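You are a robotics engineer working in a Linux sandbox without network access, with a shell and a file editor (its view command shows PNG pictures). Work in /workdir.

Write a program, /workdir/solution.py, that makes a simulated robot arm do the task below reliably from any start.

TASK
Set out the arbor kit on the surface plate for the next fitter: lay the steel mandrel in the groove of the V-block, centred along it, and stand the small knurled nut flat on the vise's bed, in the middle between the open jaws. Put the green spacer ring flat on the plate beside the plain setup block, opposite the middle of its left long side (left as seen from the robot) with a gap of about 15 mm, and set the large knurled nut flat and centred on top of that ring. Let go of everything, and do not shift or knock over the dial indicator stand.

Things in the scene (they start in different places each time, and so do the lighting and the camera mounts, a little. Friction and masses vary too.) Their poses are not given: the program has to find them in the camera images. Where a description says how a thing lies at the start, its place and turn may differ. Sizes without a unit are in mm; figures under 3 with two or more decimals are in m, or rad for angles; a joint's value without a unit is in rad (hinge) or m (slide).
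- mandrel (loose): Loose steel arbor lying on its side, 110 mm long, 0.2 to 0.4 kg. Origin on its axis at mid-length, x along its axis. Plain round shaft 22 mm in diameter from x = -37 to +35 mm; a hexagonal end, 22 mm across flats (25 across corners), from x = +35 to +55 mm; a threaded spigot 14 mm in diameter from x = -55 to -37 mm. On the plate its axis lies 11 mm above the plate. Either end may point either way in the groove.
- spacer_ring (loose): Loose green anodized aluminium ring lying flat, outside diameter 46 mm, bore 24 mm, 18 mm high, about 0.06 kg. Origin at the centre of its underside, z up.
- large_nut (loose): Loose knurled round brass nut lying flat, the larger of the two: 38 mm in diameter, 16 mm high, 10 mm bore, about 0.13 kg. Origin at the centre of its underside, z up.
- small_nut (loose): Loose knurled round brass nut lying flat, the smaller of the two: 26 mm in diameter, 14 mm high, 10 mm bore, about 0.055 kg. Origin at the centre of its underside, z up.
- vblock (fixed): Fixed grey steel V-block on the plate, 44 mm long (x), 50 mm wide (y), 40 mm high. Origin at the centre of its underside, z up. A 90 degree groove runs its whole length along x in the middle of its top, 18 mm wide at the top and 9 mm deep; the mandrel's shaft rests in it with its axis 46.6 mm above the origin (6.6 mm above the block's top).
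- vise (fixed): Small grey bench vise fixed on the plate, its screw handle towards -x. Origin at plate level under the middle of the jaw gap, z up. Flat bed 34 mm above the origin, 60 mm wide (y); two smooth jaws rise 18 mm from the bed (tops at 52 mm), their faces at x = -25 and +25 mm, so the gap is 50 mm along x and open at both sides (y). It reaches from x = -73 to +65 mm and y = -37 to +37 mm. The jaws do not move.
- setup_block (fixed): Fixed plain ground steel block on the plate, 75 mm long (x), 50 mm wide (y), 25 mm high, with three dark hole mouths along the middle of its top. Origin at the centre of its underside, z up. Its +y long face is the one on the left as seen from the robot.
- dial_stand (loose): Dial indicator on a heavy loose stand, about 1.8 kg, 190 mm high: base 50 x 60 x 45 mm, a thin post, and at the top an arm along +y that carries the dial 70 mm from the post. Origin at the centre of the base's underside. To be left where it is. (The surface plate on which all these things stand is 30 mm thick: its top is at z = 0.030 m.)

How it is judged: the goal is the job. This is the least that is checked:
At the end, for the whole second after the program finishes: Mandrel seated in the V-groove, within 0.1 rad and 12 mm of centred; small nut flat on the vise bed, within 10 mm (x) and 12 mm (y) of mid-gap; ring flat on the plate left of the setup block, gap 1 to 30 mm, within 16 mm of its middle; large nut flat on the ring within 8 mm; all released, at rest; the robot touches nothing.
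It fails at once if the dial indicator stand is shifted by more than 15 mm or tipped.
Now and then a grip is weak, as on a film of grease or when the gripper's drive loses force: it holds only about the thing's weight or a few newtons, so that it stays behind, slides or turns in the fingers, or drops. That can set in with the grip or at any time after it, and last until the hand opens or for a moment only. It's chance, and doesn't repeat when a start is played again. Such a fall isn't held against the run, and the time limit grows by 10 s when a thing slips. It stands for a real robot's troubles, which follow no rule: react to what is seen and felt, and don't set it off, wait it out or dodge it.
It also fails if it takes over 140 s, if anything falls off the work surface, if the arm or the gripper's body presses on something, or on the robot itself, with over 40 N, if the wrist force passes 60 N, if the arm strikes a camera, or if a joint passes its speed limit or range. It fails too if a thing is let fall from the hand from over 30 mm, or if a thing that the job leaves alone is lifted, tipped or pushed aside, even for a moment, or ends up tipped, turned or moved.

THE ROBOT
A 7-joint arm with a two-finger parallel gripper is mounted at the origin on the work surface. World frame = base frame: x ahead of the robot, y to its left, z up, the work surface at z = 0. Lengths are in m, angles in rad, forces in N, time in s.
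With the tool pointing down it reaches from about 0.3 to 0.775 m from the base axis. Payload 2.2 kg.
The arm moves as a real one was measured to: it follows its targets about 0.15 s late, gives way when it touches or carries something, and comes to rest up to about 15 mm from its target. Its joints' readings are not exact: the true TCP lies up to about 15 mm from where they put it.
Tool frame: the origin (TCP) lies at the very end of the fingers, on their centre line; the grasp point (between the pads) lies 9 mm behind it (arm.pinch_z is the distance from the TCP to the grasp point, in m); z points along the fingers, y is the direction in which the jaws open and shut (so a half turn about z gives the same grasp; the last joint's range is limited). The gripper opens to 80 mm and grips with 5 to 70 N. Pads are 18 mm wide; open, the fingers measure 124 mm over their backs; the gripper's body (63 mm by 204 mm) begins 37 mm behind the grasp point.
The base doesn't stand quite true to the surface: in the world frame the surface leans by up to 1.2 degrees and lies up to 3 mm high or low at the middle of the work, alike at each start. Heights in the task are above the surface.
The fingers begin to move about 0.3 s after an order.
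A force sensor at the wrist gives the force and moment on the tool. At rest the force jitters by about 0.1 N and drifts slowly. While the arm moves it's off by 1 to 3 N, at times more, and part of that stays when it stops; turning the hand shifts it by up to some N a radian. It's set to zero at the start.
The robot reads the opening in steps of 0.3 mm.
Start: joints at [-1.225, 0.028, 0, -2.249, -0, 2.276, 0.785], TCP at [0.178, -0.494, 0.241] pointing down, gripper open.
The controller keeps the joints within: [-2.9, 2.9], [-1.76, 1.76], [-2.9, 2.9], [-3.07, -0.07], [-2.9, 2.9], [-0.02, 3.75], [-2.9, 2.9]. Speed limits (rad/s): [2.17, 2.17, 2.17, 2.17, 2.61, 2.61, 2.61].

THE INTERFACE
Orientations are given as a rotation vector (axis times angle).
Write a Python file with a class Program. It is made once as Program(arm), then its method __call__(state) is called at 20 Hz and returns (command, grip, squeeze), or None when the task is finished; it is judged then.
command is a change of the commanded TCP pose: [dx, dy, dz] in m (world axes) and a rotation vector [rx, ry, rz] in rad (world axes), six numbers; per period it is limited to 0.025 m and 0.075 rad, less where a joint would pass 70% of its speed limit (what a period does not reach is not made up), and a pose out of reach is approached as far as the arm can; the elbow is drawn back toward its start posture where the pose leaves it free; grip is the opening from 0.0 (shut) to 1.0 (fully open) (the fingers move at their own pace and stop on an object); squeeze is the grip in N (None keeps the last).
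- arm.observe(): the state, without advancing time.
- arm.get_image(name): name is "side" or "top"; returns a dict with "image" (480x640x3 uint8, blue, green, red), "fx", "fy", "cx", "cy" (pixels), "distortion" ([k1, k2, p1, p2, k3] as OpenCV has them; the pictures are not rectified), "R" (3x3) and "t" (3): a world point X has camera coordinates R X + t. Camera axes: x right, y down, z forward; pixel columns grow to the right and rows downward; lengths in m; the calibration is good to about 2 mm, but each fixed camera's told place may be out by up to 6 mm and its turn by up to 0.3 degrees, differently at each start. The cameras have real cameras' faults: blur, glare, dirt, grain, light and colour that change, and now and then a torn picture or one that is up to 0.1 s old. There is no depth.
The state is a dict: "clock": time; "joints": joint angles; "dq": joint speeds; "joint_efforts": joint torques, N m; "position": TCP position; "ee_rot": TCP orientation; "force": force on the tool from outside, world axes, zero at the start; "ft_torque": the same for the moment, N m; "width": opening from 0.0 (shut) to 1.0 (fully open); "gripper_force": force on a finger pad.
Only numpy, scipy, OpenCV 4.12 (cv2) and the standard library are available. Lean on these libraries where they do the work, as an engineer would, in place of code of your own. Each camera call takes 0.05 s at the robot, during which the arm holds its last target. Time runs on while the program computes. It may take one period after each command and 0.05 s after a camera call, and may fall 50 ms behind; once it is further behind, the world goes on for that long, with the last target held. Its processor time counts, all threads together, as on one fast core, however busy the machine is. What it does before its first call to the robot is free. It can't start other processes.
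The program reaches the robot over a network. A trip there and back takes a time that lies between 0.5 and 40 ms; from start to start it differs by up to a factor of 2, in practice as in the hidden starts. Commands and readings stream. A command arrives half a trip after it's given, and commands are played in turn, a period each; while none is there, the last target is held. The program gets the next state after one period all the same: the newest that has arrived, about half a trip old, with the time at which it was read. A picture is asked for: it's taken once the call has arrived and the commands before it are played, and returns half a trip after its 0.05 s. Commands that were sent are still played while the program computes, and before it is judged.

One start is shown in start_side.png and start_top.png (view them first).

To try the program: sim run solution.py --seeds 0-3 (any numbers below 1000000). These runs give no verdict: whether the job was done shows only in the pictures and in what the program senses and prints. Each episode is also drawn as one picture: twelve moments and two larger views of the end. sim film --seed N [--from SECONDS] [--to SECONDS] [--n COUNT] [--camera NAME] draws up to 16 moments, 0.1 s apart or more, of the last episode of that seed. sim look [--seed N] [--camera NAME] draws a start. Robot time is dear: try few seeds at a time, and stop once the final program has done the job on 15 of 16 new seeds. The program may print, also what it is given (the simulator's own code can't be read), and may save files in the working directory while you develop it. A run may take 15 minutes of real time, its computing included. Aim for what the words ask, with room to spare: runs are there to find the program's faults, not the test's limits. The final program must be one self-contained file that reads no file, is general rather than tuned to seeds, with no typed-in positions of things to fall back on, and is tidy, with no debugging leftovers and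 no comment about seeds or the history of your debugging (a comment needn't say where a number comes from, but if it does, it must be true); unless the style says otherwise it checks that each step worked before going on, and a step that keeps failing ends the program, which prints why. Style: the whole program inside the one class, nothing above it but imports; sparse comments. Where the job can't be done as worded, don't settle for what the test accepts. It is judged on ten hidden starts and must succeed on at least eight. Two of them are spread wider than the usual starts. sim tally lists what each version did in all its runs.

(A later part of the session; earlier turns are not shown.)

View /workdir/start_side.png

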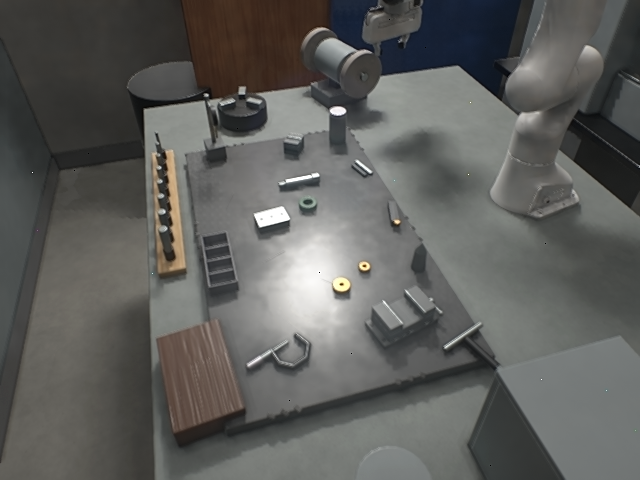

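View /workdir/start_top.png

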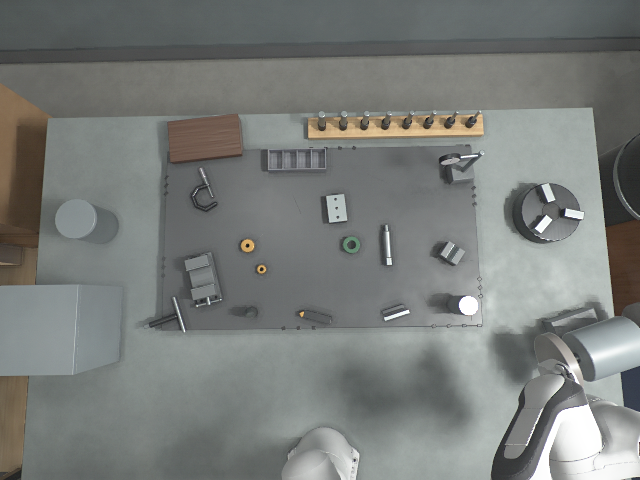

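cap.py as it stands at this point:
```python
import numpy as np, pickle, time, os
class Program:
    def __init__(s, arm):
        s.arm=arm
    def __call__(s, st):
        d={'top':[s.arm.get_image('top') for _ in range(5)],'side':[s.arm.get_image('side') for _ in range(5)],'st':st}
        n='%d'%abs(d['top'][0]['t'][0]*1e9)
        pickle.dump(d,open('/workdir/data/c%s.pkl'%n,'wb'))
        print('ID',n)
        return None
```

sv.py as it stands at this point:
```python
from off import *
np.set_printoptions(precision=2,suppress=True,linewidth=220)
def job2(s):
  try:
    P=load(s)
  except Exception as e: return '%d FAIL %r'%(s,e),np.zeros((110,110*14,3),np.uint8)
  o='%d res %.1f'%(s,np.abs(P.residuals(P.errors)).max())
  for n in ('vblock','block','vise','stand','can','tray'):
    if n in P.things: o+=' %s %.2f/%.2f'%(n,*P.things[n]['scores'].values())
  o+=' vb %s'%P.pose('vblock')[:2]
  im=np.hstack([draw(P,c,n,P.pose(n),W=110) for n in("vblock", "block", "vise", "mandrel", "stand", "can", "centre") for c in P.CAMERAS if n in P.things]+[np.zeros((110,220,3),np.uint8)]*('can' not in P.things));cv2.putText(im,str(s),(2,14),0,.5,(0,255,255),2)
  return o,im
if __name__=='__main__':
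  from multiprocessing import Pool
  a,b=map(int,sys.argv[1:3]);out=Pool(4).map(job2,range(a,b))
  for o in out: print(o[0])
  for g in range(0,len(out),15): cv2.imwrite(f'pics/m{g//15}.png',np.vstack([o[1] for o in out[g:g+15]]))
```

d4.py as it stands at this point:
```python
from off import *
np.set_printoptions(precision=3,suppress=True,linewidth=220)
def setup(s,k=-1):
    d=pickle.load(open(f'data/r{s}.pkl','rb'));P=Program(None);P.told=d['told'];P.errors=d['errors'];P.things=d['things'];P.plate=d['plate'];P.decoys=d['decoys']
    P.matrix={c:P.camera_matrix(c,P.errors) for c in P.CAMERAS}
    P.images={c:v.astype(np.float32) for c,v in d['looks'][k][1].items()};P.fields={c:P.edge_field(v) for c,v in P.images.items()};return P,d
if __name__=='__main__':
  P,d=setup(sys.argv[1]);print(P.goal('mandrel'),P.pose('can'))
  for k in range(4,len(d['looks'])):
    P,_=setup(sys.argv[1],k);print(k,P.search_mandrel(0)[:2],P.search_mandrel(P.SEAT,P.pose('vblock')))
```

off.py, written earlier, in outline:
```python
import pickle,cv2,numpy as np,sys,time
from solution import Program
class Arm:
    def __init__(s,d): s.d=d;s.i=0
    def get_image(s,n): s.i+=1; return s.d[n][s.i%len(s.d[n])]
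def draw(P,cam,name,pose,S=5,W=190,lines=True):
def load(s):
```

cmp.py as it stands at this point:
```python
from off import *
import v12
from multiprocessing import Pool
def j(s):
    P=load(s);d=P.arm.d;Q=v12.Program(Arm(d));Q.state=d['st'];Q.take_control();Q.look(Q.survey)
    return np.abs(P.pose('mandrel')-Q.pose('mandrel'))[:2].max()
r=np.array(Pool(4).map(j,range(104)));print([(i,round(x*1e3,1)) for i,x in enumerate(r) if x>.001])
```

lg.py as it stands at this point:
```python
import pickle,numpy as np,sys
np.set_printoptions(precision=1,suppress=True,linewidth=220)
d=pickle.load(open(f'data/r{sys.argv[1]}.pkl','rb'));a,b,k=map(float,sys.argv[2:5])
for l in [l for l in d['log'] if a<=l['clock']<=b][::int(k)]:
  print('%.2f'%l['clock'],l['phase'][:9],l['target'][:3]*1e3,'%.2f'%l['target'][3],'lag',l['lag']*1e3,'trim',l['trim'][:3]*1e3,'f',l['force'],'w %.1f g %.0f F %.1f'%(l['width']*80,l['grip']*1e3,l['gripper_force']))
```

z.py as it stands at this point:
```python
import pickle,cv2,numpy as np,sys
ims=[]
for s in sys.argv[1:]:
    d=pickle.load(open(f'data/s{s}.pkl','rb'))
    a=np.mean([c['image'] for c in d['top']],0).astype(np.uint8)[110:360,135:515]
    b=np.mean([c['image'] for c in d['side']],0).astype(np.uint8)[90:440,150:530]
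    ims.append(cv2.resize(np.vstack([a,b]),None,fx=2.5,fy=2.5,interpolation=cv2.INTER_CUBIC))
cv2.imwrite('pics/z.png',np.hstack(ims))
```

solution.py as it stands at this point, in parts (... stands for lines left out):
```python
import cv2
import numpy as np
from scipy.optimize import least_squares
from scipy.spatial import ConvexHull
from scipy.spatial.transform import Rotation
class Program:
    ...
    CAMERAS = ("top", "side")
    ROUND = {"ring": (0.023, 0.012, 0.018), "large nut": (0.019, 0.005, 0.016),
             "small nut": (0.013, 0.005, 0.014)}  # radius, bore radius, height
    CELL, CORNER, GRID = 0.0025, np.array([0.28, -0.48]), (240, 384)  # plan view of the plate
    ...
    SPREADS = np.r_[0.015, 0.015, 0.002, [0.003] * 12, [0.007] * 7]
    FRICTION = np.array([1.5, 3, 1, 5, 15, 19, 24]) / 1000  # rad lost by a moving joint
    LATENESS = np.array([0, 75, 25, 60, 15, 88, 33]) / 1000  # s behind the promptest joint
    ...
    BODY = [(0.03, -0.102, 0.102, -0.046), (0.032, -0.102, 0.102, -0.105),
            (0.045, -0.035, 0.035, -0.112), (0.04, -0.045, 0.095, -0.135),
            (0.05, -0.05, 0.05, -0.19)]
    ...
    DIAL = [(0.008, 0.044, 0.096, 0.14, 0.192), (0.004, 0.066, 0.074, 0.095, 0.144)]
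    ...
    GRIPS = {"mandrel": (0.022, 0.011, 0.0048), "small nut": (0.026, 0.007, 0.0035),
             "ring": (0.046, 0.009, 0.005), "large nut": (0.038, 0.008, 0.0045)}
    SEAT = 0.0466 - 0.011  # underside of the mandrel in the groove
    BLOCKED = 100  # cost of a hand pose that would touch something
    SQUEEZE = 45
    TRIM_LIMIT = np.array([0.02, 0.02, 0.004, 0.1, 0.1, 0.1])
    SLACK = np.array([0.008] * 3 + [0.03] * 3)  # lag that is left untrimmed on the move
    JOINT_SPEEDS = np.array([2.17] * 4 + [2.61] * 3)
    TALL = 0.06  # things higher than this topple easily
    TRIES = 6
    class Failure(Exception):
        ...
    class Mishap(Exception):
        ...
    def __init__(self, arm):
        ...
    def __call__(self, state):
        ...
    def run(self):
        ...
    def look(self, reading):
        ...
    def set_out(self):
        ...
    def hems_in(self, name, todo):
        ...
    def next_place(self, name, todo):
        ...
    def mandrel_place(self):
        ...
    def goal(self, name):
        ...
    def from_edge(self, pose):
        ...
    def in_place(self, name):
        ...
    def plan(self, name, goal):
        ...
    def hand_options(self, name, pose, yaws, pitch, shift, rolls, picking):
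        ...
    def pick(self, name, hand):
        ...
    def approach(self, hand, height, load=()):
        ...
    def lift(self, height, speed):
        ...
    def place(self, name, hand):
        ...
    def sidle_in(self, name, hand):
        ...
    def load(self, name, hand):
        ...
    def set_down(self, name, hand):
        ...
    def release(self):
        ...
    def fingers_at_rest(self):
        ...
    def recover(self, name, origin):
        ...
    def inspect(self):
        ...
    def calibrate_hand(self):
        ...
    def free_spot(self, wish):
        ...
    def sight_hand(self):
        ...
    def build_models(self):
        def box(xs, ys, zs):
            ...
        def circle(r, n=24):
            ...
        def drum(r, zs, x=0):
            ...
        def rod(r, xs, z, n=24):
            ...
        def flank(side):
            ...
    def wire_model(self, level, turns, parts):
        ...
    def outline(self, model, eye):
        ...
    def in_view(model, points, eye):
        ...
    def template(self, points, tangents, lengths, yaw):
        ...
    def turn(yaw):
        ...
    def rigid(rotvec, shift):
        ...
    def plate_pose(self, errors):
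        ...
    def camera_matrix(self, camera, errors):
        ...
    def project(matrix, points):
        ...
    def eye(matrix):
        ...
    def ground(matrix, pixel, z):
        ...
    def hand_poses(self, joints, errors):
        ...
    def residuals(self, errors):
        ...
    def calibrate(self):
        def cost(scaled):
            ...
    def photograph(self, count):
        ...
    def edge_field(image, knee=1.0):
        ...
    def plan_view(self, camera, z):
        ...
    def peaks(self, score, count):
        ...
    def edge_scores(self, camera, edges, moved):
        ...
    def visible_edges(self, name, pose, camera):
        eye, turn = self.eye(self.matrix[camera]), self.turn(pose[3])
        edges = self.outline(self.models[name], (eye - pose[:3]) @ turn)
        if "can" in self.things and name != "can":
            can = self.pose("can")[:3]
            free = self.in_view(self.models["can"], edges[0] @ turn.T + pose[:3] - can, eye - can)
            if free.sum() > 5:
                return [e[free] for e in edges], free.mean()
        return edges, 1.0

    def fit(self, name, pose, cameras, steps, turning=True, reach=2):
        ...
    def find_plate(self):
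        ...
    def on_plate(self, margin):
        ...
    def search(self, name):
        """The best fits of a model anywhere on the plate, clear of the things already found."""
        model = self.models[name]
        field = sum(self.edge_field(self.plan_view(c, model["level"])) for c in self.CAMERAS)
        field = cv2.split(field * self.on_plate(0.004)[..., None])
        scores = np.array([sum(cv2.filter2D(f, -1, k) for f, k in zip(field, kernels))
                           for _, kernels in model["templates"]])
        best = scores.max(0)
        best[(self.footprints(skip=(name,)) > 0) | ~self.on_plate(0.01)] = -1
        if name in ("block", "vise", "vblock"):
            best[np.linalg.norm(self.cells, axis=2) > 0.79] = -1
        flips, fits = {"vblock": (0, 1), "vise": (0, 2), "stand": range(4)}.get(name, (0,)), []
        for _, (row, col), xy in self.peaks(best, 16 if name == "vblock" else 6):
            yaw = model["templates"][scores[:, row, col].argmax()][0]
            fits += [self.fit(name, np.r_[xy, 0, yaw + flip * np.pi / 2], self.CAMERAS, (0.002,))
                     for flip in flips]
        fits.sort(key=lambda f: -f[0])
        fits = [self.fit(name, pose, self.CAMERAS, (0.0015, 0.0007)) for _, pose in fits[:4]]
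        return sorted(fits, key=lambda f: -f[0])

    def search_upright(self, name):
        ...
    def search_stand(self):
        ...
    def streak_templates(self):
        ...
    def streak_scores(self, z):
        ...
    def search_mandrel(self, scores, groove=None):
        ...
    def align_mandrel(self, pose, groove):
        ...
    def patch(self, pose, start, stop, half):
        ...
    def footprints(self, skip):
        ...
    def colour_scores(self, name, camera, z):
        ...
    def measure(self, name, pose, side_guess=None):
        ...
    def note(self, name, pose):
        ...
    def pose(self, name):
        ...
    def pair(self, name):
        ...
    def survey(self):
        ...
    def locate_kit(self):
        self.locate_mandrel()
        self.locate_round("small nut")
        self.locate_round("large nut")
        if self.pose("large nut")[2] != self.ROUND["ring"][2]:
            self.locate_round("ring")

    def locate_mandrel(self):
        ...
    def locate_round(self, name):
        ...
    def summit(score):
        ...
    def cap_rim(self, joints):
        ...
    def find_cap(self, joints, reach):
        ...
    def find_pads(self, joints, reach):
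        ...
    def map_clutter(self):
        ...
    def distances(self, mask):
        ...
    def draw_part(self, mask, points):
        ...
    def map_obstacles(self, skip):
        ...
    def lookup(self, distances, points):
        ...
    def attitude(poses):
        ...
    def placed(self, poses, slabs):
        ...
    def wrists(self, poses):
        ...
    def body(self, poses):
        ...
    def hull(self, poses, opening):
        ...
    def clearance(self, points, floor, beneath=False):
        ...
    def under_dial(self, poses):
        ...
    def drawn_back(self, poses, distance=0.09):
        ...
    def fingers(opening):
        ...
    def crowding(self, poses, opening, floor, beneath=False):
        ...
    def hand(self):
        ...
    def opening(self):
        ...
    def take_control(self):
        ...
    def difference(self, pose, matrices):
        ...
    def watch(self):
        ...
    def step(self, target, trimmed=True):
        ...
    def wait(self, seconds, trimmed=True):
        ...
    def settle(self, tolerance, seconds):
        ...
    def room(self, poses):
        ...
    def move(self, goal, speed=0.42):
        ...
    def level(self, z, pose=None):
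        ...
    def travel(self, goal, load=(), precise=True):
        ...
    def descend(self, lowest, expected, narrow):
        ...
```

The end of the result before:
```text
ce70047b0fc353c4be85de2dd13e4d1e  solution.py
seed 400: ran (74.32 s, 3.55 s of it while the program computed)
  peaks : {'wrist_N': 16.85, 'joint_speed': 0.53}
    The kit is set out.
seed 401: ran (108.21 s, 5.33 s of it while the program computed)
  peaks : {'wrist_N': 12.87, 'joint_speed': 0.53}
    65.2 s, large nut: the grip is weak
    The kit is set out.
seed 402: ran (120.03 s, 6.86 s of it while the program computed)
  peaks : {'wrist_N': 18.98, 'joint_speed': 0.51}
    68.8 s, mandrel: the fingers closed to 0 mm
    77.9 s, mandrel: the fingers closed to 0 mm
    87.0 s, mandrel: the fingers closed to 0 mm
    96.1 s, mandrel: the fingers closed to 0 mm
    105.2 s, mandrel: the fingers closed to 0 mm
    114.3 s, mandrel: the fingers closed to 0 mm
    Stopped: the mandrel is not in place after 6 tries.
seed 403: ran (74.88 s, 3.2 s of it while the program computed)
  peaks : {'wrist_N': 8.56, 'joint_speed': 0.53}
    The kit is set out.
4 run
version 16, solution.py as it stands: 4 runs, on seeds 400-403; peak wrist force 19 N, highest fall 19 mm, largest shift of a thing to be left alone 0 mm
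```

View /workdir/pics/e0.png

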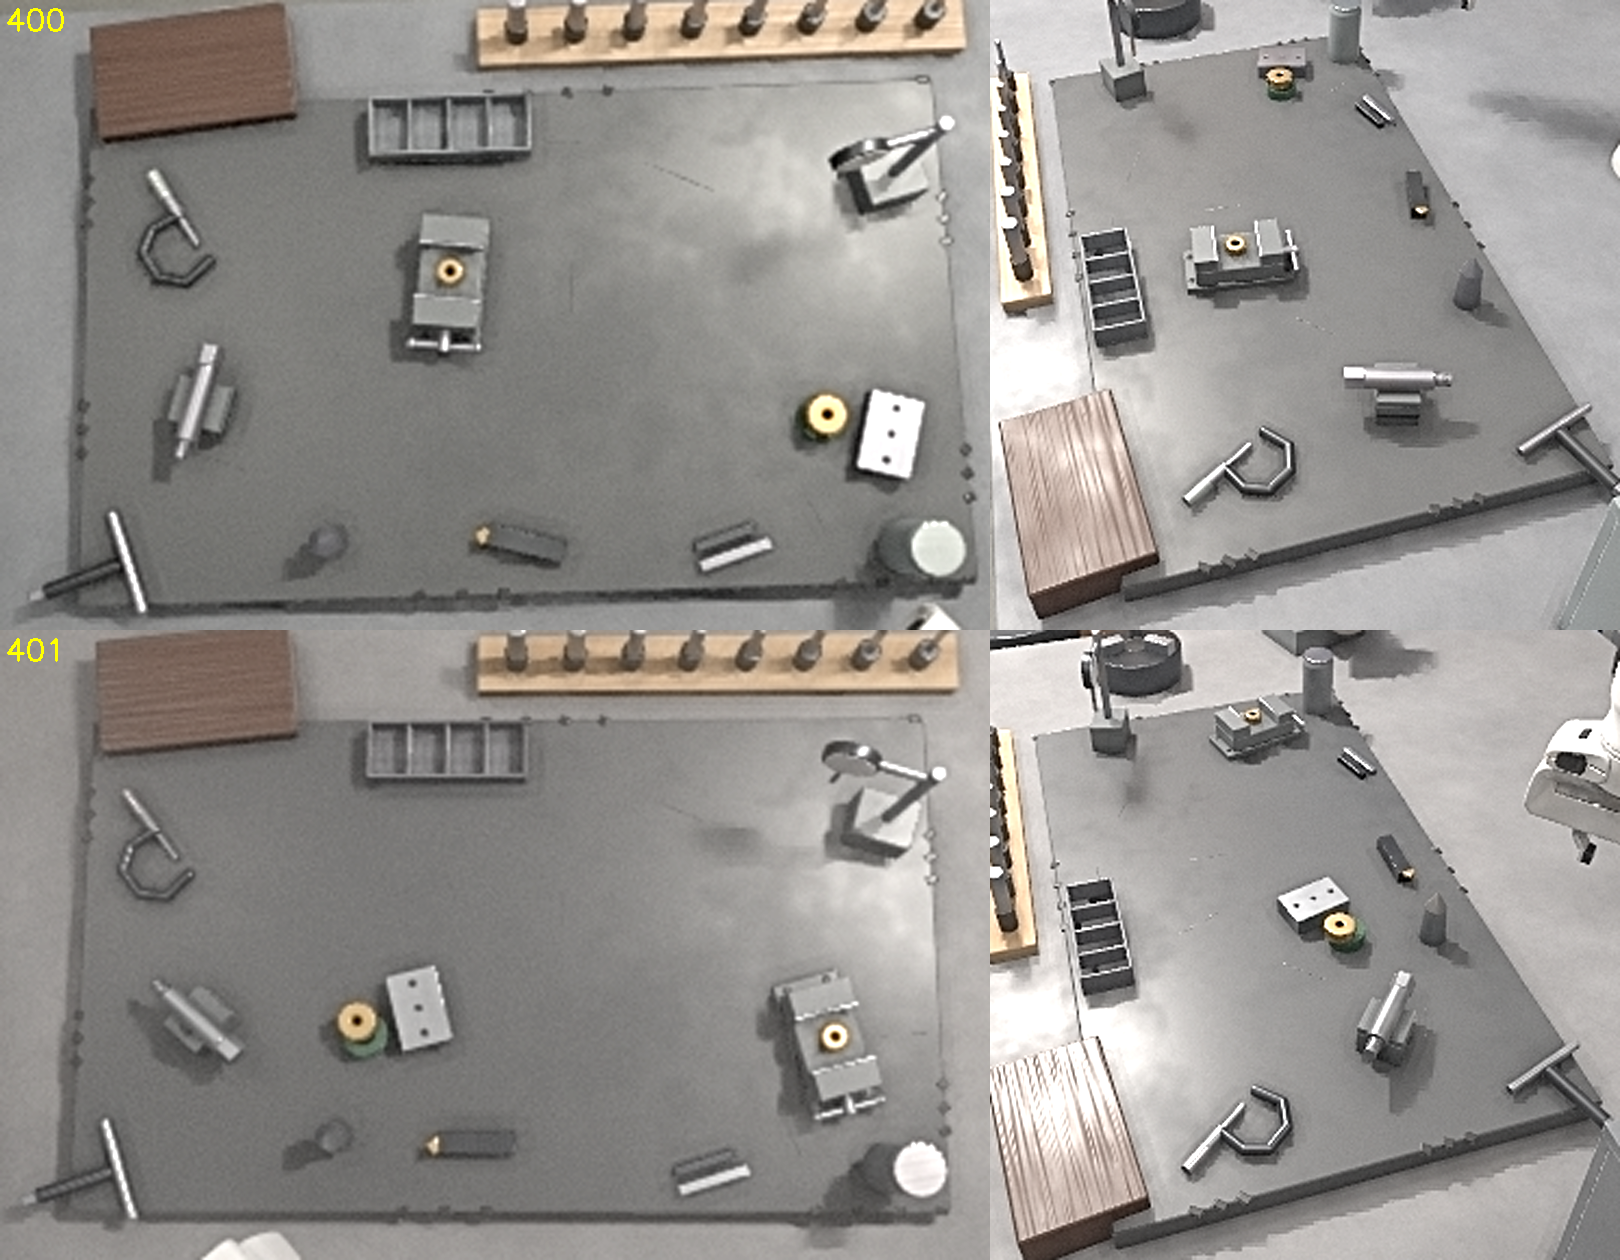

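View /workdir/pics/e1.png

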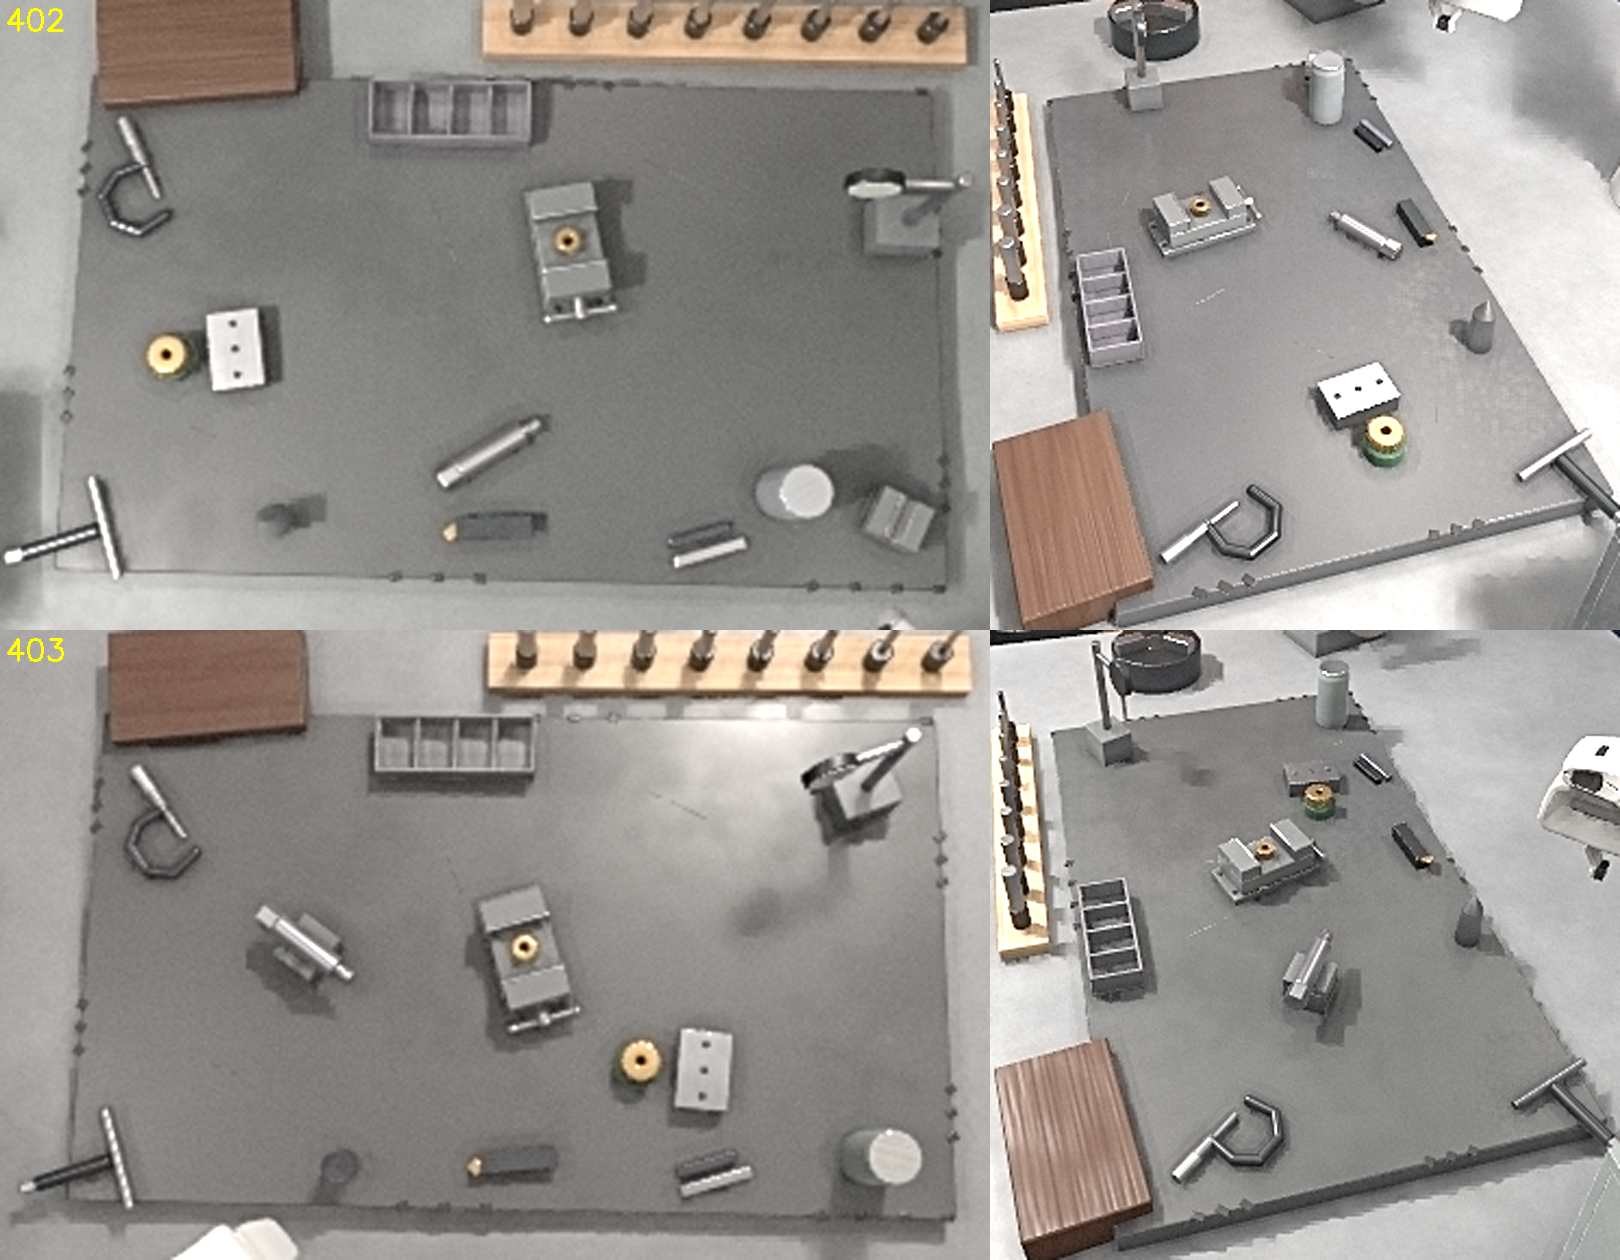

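```bash
cd /workdir && export OMP_NUM_THREADS=1 OPENBLAS_NUM_THREADS=1 && sim film --seed 401 --from 55 --to 92 --n 16 --camera side; sim run cap.py --seeds 401,402 > o.txt; awk '/^seed.*:/{s=$2; sub(":","",s)} /ID/{print "mv data/c"$2".pkl data/s"s".pkl"}' o.txt | sh; python3 sv.py 401 403
```

```text
picture: /workdir/pics/part_5_401.png
401 res 0.8 vblock 0.54/0.43 block 0.83/0.66 vise 0.50/0.40 stand 0.64/0.43 can 0.73/0.61 tray 0.78/0.60 vb [0.51 0.3 ]
402 FAIL Failure('the vblock was not found')
```

View /workdir/pics/part_5_401.png

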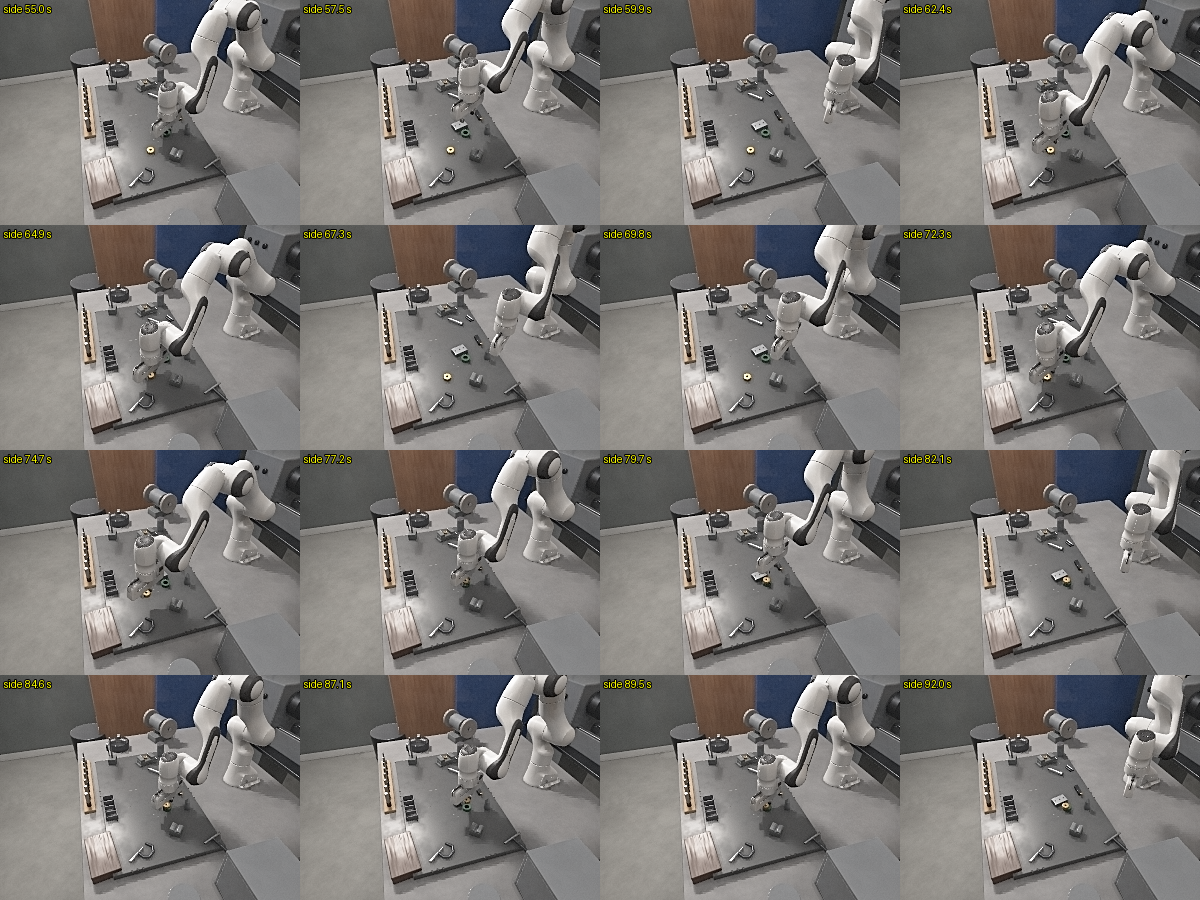

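```bash
cd /workdir && python3 - <<'E'
import subprocess,cv2,numpy as np,re
rows=[]
for cam,(x,y) in(('side',(322,220)),('top',(255,252))):
  r=[]
  for a,b in((60,76.8),(77.4,78),(78.6,82),(86,86.8),(87.6,88.4),(89.2,92)):
    f=subprocess.run(f'sim film --seed 401 --from {a} --to {b} --n 2 --camera {cam}',shell=True,capture_output=True,text=True).stdout.split()[-1]
    im=cv2.imread(f)
    for k,t in enumerate((a,b)):
      X,Y=(x,y+45) if cam=='side' else (x,y+10)
      c=cv2.resize(im[Y-40:Y+30,600*k+X-35:600*k+X+35],(300,300),interpolation=cv2.INTER_CUBIC);cv2.putText(c,str(t),(5,20),0,.7,(0,255,255),2);r.append(c)
  rows+=[np.hstack(r[:6]),np.hstack(r[6:])]
cv2.imwrite('pics/z.png',np.vstack(rows))
E
```

View /workdir/pics/z.png

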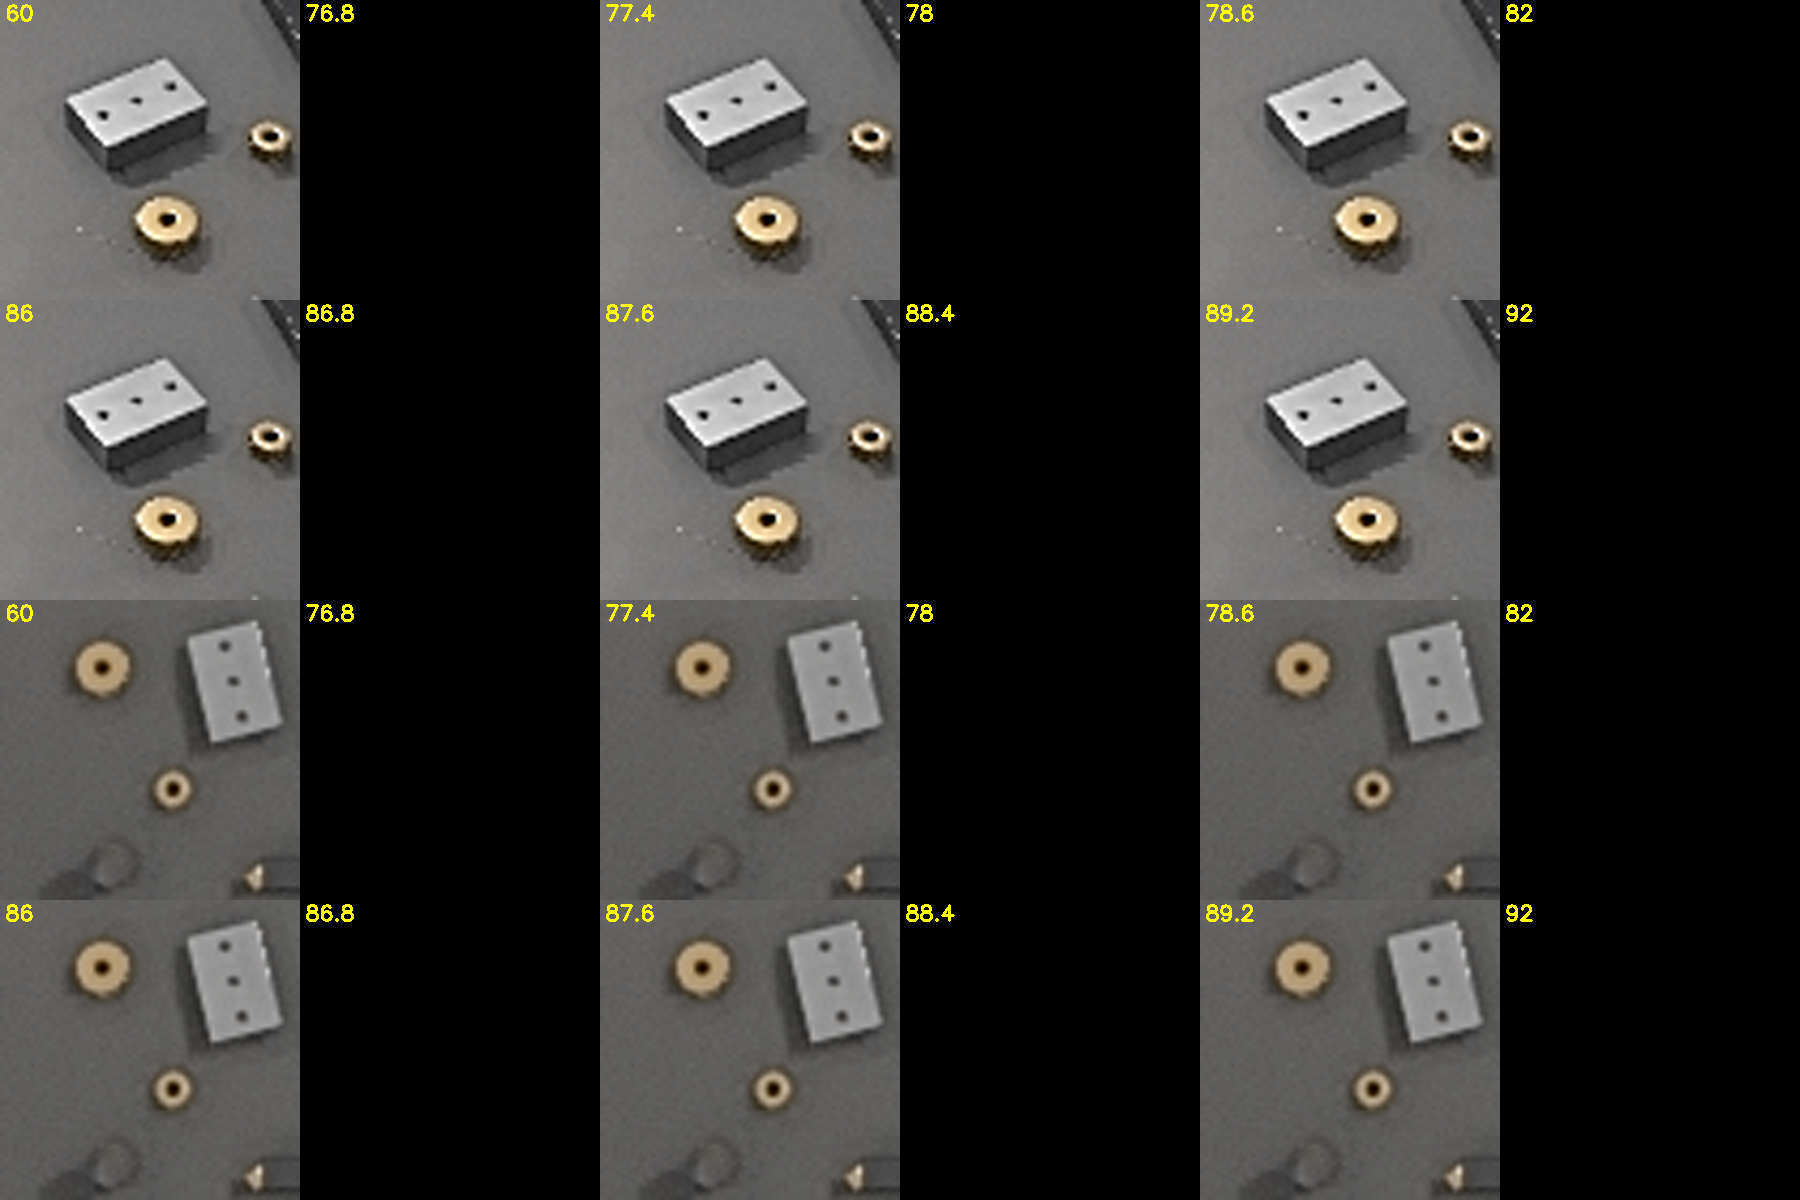

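```bash
cd /workdir && export OMP_NUM_THREADS=1 OPENBLAS_NUM_THREADS=1 && cp solution.py v16.py && cat > e10.py <<'E'
exec(open('ed.py').read())
rep('''            if free.sum() > 5:
                return [e[free] for e in edges], free.mean()
''','''            return ([e[free] for e in edges], free.mean()) if free.sum() > 5 else (edges, 0.0)
''')
rep('''        field = sum(self.edge_field(self.plan_view(c, model["level"])) for c in self.CAMERAS)
''','''        field = sum(share * self.edge_field(self.plan_view(camera, model["level"]))
                    for camera, share in zip(self.CAMERAS, (0.65, 0.35)))
''')
rep('''        if self.pose("large nut")[2] != self.ROUND["ring"][2]:
            self.locate_round("ring")
''','''        if self.pose("large nut")[2] == self.ROUND["ring"][2]:
            self.locate_covered_ring()
        else:
            self.locate_round("ring")

    def locate_covered_ring(self):
        """Checks by the green that shows around the large nut whether the ring has been moved."""
        ring, total = self.pose("ring"), 0
        shifts = np.mgrid[-20:21, -20:21, :1].reshape(3, -1).T / 1000
        for camera in self.CAMERAS:
            matrix, image = self.matrix[camera], self.images[camera]
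            shape, cover = masks = np.zeros((2, *image.shape[:2]), np.uint8)
            for mask, name in zip(masks, ("ring", "large nut")):
                pixels = self.project(matrix, self.models[name]["parts"][0] + self.pose(name)[:3])
                cv2.fillConvexPoly(mask, cv2.convexHull(np.int32(16 * pixels)), 1, shift=4)
            green = (image[..., 2] - 0.2 * image[..., 1]) / (image[..., 0] + 20)
            green -= np.median(green[cv2.dilate(shape, np.ones((41, 41), np.uint8)) > 0])
            level = max(np.percentile(green[shape > 0], 95), 0.02)
            gain = np.float32(((green / level).clip(0, 0.7) - 0.35) * (1 - cover))
            moves = self.project(matrix, ring[:3] + shifts) - self.project(matrix, ring[:3])
            pixels = np.float32(np.argwhere(shape)[:, ::-1] + moves[:, None])
            total = total + cv2.remap(gain, pixels, None, cv2.INTER_LINEAR).mean(1)
        shift = shifts[total.argmax()]
        if np.linalg.norm(shift) > 0.003:
            self.note("ring", ring + np.r_[shift, 0])
        return shift
''')
save()
E
python3 e10.py; cat > d8.py <<'E'
from d4 import *
from multiprocessing import Pool
import copy
def j(s):
    P,d=setup(s);T=copy.deepcopy(P.things);r=P.pose('ring');o=str(s)
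    if P.pose('large nut')[2]==0: return o
    for off in((0,0),(8,0),(0,-8),(-9,9)):
        P.things=copy.deepcopy(T);P.note('ring',r+np.r_[off,0,0]/1e3);t=time.process_time()
        o+=' '+str((P.locate_covered_ring()[:2]*1e3+off).round())
    return o+' %.2f'%(time.process_time()-t)
print('\n'.join(Pool(4).map(j,[1,2,3,4,5,6,8,19,21,32,35,40,46,48,58,103,202,302])))
E
python3 d8.py; cat > cmp.py <<'E'
from off import *
import v16
from multiprocessing import Pool
def j(s):
    P=load(s);d=P.arm.d;Q=v16.Program(Arm(d));Q.state=d['st'];Q.take_control()
    try:Q.look(Q.survey)
    except Exception: return '%d new %s %s\n'%(s,P.pose('vblock'),P.things['vblock']['scores'])
    o=''.join(' %s %.1f'%(n,1e3*np.abs(P.pose(n)-Q.pose(n))[:2].max()) for n in P.things if n in Q.things and (np.abs(P.pose(n)-Q.pose(n))[:2].max()>.0012 or abs(np.sin(P.pose(n)-Q.pose(n))[3])>.04))
    return '%d%s\n'%(s,o) if o else ''
print(''.join(Pool(4).map(j,list(range(104))+[202,302,401,402])))
E
python3 cmp.py
```

```text
1 [2. 0.] [2. 0.] [1. 0.] [2. 1.] 0.14
2 [ 0. -2.] [ 0. -2.] [ 0. -2.] [ 0. -2.] 0.06
3 [ 0. -2.] [-1. -2.] [ 0. -2.] [ 0. -2.] 0.10
4 [0. 0.] [-1.  0.] [0. 0.] [0. 0.] 0.06
5 [0. 0.] [ 0. -2.] [ 0. -2.] [-1. -2.] 0.06
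6 [ 0. -2.] [ 0. -2.] [ 0. -2.] [ 1. -2.] 0.06
8 [0. 0.] [2. 0.] [0. 0.] [2. 0.] 0.07
19 [0. 0.] [ 0. -1.] [ 0. -2.] [ 0. -2.] 0.10
21 [0. 0.] [ 0. -1.] [0. 0.] [-1. -2.] 0.07
32 [0. 0.] [0. 0.] [0. 0.] [0. 0.] 0.07
35 [0. 0.] [0. 0.] [0. 0.] [0. 0.] 0.06
40 [0. 0.] [2. 0.] [1. 0.] [2. 0.] 0.07
46 [0. 0.] [0. 0.] [0. 0.] [0. 0.] 0.07
48 [0. 0.] [ 0. -1.] [0. 0.] [ 0. -2.] 0.06
58 [0. 0.] [2. 0.] [2. 0.] [2. 1.] 0.08
103 [0. 0.] [0. 0.] [0. 0.] [0. 0.] 0.06
202 [0. 0.] [2. 0.] [1. 0.] [ 2. -1.] 0.10
302 [6. 0.] [6. 0.] [6. 0.] [7. 0.] 0.07
6 mandrel 1.4
102 vise 1.5 mandrel 5.7 centre 1.7
402 new [ 0.39251129 -0.36491811  0.          2.68549388] {'top': np.float64(0.3988010233687305), 'side': np.float64(0.09582598925499844)}
```

```bash
cd /workdir && export OMP_NUM_THREADS=1 OPENBLAS_NUM_THREADS=1 && python3 lg.py 302 50.4 51.8 3; python3 lg.py 302 54.2 56.2 1; cat > d9.py <<'E'
from off import *
import v16
np.set_printoptions(precision=4,suppress=True,linewidth=220)
P=load(102);d=P.arm.d;Q=v16.Program(Arm(d));Q.state=d['st'];Q.take_control();Q.look(Q.survey)
for X in(P,Q): print(X.pose('mandrel'),X.pose('vblock'),X.things['vblock']['scores'],list(X.pairs),X.errors[:3])
P=load(402)
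cv2.imwrite('pics/z.png',np.hstack([draw(X,c,n,X.pose(n),W=300) for X,n in((load(102),'mandrel'),(Q,'mandrel'),(P,'vblock')) for c in X.CAMERAS]))
del P.things['vblock']
for f in P.search('vblock'):print(f)
E
python3 d9.py
```

View /workdir/pics/z.png

```text
50.42 pick larg [522.2 257.1   3.5] 1.35 lag [ 1.7  0.8 -0.1  8.1 -3.5 11.3] trim [-1.6 -0.3 -0.7] f [-0.3  0.1 -0.3] w 62.0 g 62 F 0.0
50.58 pick larg [522.2 257.1   3.5] 1.35 lag [ 2.   1.1  0.6  6.5 -6.3 15.1] trim [-0.8  0.1 -0.5] f [-0.4 -0.1 -0.1] w 62.0 g 62 F 0.0
50.73 pick larg [522.2 257.1   3.5] 1.35 lag [ 2.1  1.   0.8  5.3 -7.9 13. ] trim [ 0.   0.5 -0.3] f [-0.1  0.2 -0.4] w 62.0 g 62 F 0.0
50.88 pick larg [522.2 257.1   3.5] 1.35 lag [ 2.3  0.9  1.   4.9 -9.1  9.1] trim [1.  0.9 0. ] f [-0.3  0.  -0.1] w 62.0 g 0 F 0.0
51.02 pick larg [522.2 257.1   3.5] 1.35 lag [ 2.2  0.8  1.1  4.1 -8.6  5.5] trim [2.  1.3 0.4] f [-0.4  0.2 -0.1] w 62.0 g 0 F 0.0
51.17 pick larg [522.2 257.1   3.5] 1.35 lag [ 1.4  0.5  0.9  2.4 -6.1  2.8] trim [2.7 1.5 0.8] f [-0.7  0.1 -0. ] w 57.2 g 0 F 0.0
51.33 pick larg [522.2 257.1   3.5] 1.35 lag [ 0.6  0.2  0.5  1.2 -3.7  1.1] trim [2.7 1.5 0.8] f [-0.5  0.  -0.1] w 43.2 g 0 F 0.0
51.48 pick larg [522.2 257.1   3.5] 1.35 lag [ 0.2  0.1  0.4  0.9 -3.   0.4] trim [2.7 1.5 0.8] f [-0.8 -0.4  0.9] w 35.3 g 0 F 45.0
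51.62 place lar [522.2 257.1   5.8] 1.35 lag [ 0.1  0.   0.4  0.9 -3.1  0.2] trim [2.7 1.5 0.9] f [-0.8 -0.3  1.2] w 35.3 g 0 F 45.0
51.77 place lar [522.2 257.1   9.5] 1.35 lag [ 0.  -0.   1.1  0.  -3.8 -0.8] trim [2.7 1.5 1.1] f [-0.  -0.1 -0.3] w 35.3 g 0 F 45.0
54.23 place lar [623.4 103.4  23.5] 1.50 lag [-0.5 -0.4 -0.9 -0.3 -7.1 -1.5] trim [1.4 0.7 2.8] f [-0.3 -0.2 -1.7] w 34.7 g 0 F 31.9
54.27 place lar [623.4 103.4  22.5] 1.50 lag [-0.4 -0.4 -1.4 -0.5 -7.8 -1.1] trim [1.4 0.7 2.6] f [-0.2  0.3 -1.6] w 34.7 g 0 F 31.9
54.33 place lar [623.4 103.4  21.5] 1.50 lag [-0.3 -0.3 -1.8 -0.5 -8.5 -0.8] trim [1.3 0.6 2.4] f [-0.6 -0.  -1.5] w 34.7 g 0 F 31.9
54.38 place lar [623.4 103.4  20.5] 1.50 lag [-0.1 -0.2 -2.1 -0.5 -8.9 -0.5] trim [1.3 0.6 2.1] f [-0.1 -0.2 -1.3] w 34.7 g 0 F 31.9
54.42 place lar [623.4 103.4  19.5] 1.50 lag [-0.1 -0.2 -2.3 -0.7 -8.8 -0.2] trim [1.3 0.6 1.8] f [-0.4 -0.  -1. ] w 34.7 g 0 F 31.9
54.48 place lar [623.4 103.4  18.5] 1.50 lag [-0.1 -0.1 -2.3 -0.8 -8.5 -0. ] trim [1.3 0.5 1.6] f [-0.3 -0.2 -1.2] w 34.7 g 0 F 31.9
54.52 place lar [623.4 103.4  17.5] 1.50 lag [-0.1 -0.  -2.1 -0.9 -8.   0.2] trim [1.3 0.5 1.3] f [-0.2 -0.3 -1.7] w 34.7 g 0 F 31.9
54.58 place lar [623.4 103.4  16.5] 1.50 lag [-0.1  0.1 -1.7 -1.1 -7.3  0.3] trim [1.3 0.5 1.1] f [-0.1 -0.4 -1.8] w 34.7 g 0 F 31.9
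54.62 place lar [623.4 103.4  15.5] 1.50 lag [-0.1  0.1 -1.5 -1.3 -6.3  0.4] trim [1.2 0.6 0.9] f [-1.5 -0.3  2.7] w 34.7 g 0 F 31.9
54.67 place lar [623.4 103.4  14.5] 1.50 lag [-0.5  0.  -2.2 -1.7 -4.4  0.4] trim [1.2 0.6 0.7] f [-0.9 -0.1  1.4] w 34.7 g 0 F 31.8
54.73 place lar [623.4 103.4  13.5] 1.50 lag [-0.7 -0.  -3.2 -1.9 -3.3  0.4] trim [1.1 0.6 0.3] f [-1.3 -0.2  2.5] w 34.7 g 0 F 31.9
54.77 place lar [623.4 103.4  15.5] 1.50 lag [-0.9 -0.  -5.1 -2.1 -2.5  0.4] trim [1.1 0.6 0.3] f [-1.3 -0.1  3.3] w 34.7 g 0 F 31.9
54.83 place lar [623.4 103.4  15.5] 1.50 lag [-1.  -0.1 -4.9 -2.3 -1.9  0.5] trim [1.1 0.6 0.3] f [-1.4 -0.2  3.6] w 34.7 g 0 F 31.9
54.88 place lar [623.4 103.4  15.5] 1.50 lag [-1.  -0.1 -4.4 -2.4 -1.7  0.5] trim [1.1 0.6 0.3] f [-0.7 -0.1  3.4] w 34.7 g 53 F 31.9
54.92 place lar [623.4 103.4  15.5] 1.50 lag [-0.8 -0.  -3.8 -2.2 -2.2  0.5] trim [1.1 0.6 0.3] f [ 0.3 -0.1  2.6] w 34.7 g 53 F 31.9
54.98 place lar [623.4 103.4  15.5] 1.50 lag [-0.8  0.  -3.7 -2.2 -2.4  0.7] trim [1.1 0.6 0.3] f [0.6 0.2 2. ] w 34.7 g 53 F 31.9
55.02 place lar [623.4 103.4  15.5] 1.50 lag [-0.8  0.  -3.7 -2.3 -2.4  0.9] trim [1.1 0.6 0.3] f [0.4 0.1 2.5] w 34.7 g 53 F 31.9
55.08 place lar [623.4 103.4  15.5] 1.50 lag [-0.8  0.  -3.7 -2.3 -2.4  1. ] trim [1.1 0.6 0.3] f [0.5 0.1 2.5] w 34.7 g 53 F 31.9
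55.12 place lar [623.4 103.4  15.5] 1.50 lag [-0.8  0.  -3.7 -2.3 -2.4  1.1] trim [1.1 0.6 0.3] f [0.3 0.1 2.7] w 34.7 g 53 F 31.9
55.17 place lar [623.4 103.4  15.5] 1.50 lag [-0.8  0.  -3.7 -2.2 -2.4  1.2] trim [1.1 0.6 0.3] f [0.1 0.  2.7] w 34.7 g 53 F 31.9
55.23 place lar [623.4 103.4  15.5] 1.50 lag [-0.8  0.  -3.6 -2.2 -2.5  1.4] trim [1.1 0.6 0.3] f [-0.7 -0.3  0.1] w 35.6 g 53 F 0.0
55.27 place lar [623.4 103.4  15.5] 1.50 lag [-0.4  0.1 -2.9 -2.1 -3.6  1.6] trim [1.1 0.6 0.3] f [-0.5 -0.   0.1] w 39.1 g 53 F 0.0
55.33 place lar [623.4 103.4  15.5] 1.50 lag [-0.1  0.1 -2.3 -2.  -4.7  1.7] trim [1.1 0.6 0.3] f [-2.6 -0.1  4.8] w 43.6 g 53 F 2.7
55.38 place lar [623.4 103.4  15.5] 1.50 lag [-0.1 -0.1 -2.3 -2.1 -4.6  1.7] trim [1.1 0.6 0.3] f [-2.4 -0.2  4.5] w 48.7 g 53 F 2.4
55.42 place lar [623.4 103.4  15.5] 1.50 lag [-0.1 -0.3 -2.3 -2.2 -4.6  1.6] trim [1.1 0.6 0.3] f [-1.4 -0.   4.6] w 51.2 g 53 F 2.3
55.48 place lar [623.4 103.4  15.5] 1.50 lag [-0.1 -0.3 -2.3 -2.2 -4.6  1.6] trim [1.1 0.6 0.3] f [-2.1 -0.1  4.6] w 52.2 g 53 F 2.3
55.52 place lar [623.4 103.4  15.5] 1.50 lag [-0.1 -0.4 -2.3 -2.1 -4.6  1.7] trim [1.1 0.6 0.3] f [-1.8  0.   4.6] w 52.5 g 53 F 2.3
55.58 place lar [623.4 103.4  15.5] 1.50 lag [-0.1 -0.4 -2.3 -2.1 -4.6  1.8] trim [1.1 0.6 0.3] f [-2.1 -0.   4.9] w 52.5 g 53 F 2.4
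55.62 place lar [623.4 103.4  16. ] 1.50 lag [-0.1 -0.4 -2.3 -2.1 -4.6  1.9] trim [1.1 0.5 0. ] f [-1.9  0.1  4.7] w 52.5 g 53 F 2.3
55.67 place lar [623.4 103.4  17.2] 1.50 lag [-0.1 -0.4 -2.3 -2.1 -4.7  2.1] trim [ 1.   0.5 -0.3] f [-2.   0.1  4.7] w 52.8 g 53 F 2.4
55.73 place lar [623.4 103.4  19.3] 1.50 lag [-0.1 -0.4 -2.3 -2.1 -4.7  2.2] trim [ 1.   0.4 -0.5] f [-1.9  0.1  4.8] w 52.8 g 53 F 2.4
55.77 place lar [623.4 103.4  22. ] 1.50 lag [-0.1 -0.4 -2.3 -2.1 -4.7  2.2] trim [ 1.   0.4 -0.8] f [-2.   0.2  4.8] w 52.8 g 53 F 2.4
55.83 place lar [623.4 103.4  25.1] 1.50 lag [-0.1 -0.4 -1.9 -2.  -4.6  2.3] trim [ 1.   0.3 -1. ] f [-1.9  0.   4.8] w 52.8 g 53 F 2.4
55.88 place lar [623.4 103.4  28.6] 1.50 lag [-0.2 -0.4 -0.7 -2.1 -4.5  2.4] trim [ 1.   0.2 -1. ] f [-1.2 -0.1  2.6] w 52.8 g 53 F 1.3
55.92 place lar [623.4 103.4  32. ] 1.50 lag [-0.2 -0.4  1.2 -2.2 -4.2  2.5] trim [ 0.9  0.2 -1. ] f [-0.3  0.  -0.1] w 52.8 g 53 F 0.1
55.98 place lar [623.4 103.4  35.4] 1.50 lag [-0.4 -0.3  3.4 -2.2 -3.5  2.7] trim [ 0.9  0.1 -1. ] f [-0.6 -0.2 -0.6] w 52.8 g 53 F 0.0
56.02 place lar [623.4 103.4  38.3] 1.50 lag [-0.9 -0.3  5.3 -2.3 -2.1  2.8] trim [ 0.8  0.1 -1. ] f [-0.9  0.3 -1.1] w 52.8 g 53 F 0.0
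56.08 place lar [623.4 103.4  40.8] 1.50 lag [-1.5 -0.3  6.4 -2.4 -0.7  2.9] trim [ 0.6  0.1 -1. ] f [-0.8 -0.  -0.6] w 52.8 g 53 F 0.0
56.12 place lar [623.4 103.4  42.5] 1.50 lag [-2.  -0.3  6.5 -2.3  0.4  2.9] trim [ 0.3  0.  -1. ] f [-0.4 -0.1 -0.5] w 52.8 g 53 F 0.0
56.17 place lar [623.4 103.4  43.4] 1.50 lag [-2.6 -0.4  5.9 -2.   1.1  2.8] trim [-0.1 -0.  -1. ] f [-0.1  0.1 -0.1] w 52.8 g 53 F 0.0
[0.6141 0.2533 0.     5.2481] [ 0.4128 -0.312   0.      2.7355] {'top': np.float64(0.5372642380026876), 'side': np.float64(0.247924179173683)} ['ring', 'large nut', 'small nut', 'can', 'block', 'vise'] [-0.0159  0.0032  0.0009]
[0.6084 0.2511 0.     5.246 ] [ 0.413  -0.3114  0.      2.718 ] {'top': np.float64(0.5425315286644596), 'side': np.float64(0.24597377513631294)} ['ring', 'large nut', 'small nut', 'can', 'block', 'vise'] [-0.0133  0.006   0.0007]
(np.float64(0.3630005527974421), array([ 0.3925, -0.3655,  0.    ,  2.675 ]))
(np.float64(0.2625436110151461), array([0.3887, 0.0267, 0.    , 1.5903]))
(np.float64(0.23813317119901145), array([0.4447, 0.0577, 0.    , 2.1819]))
(np.float64(0.23621786585054425), array([ 0.3593, -0.1787,  0.    ,  1.7824]))
```

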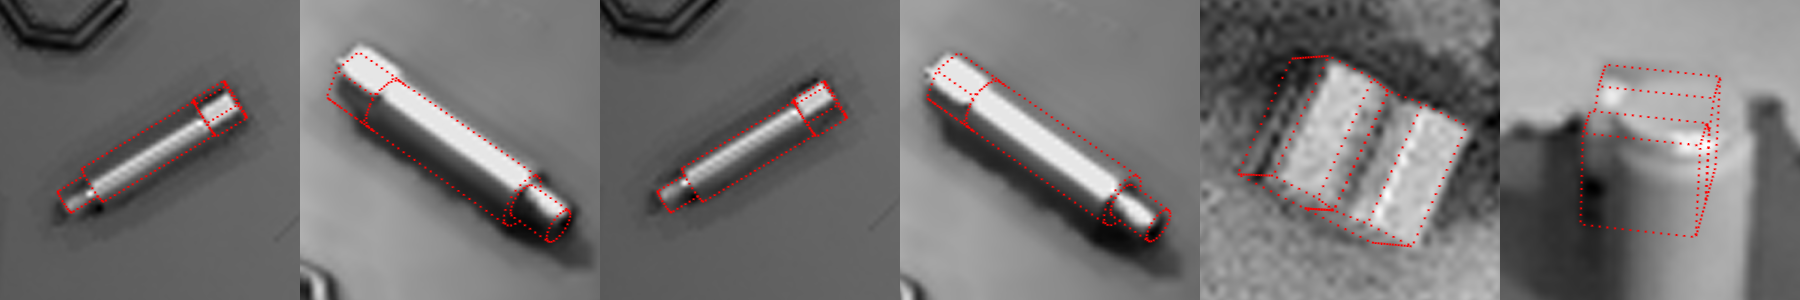

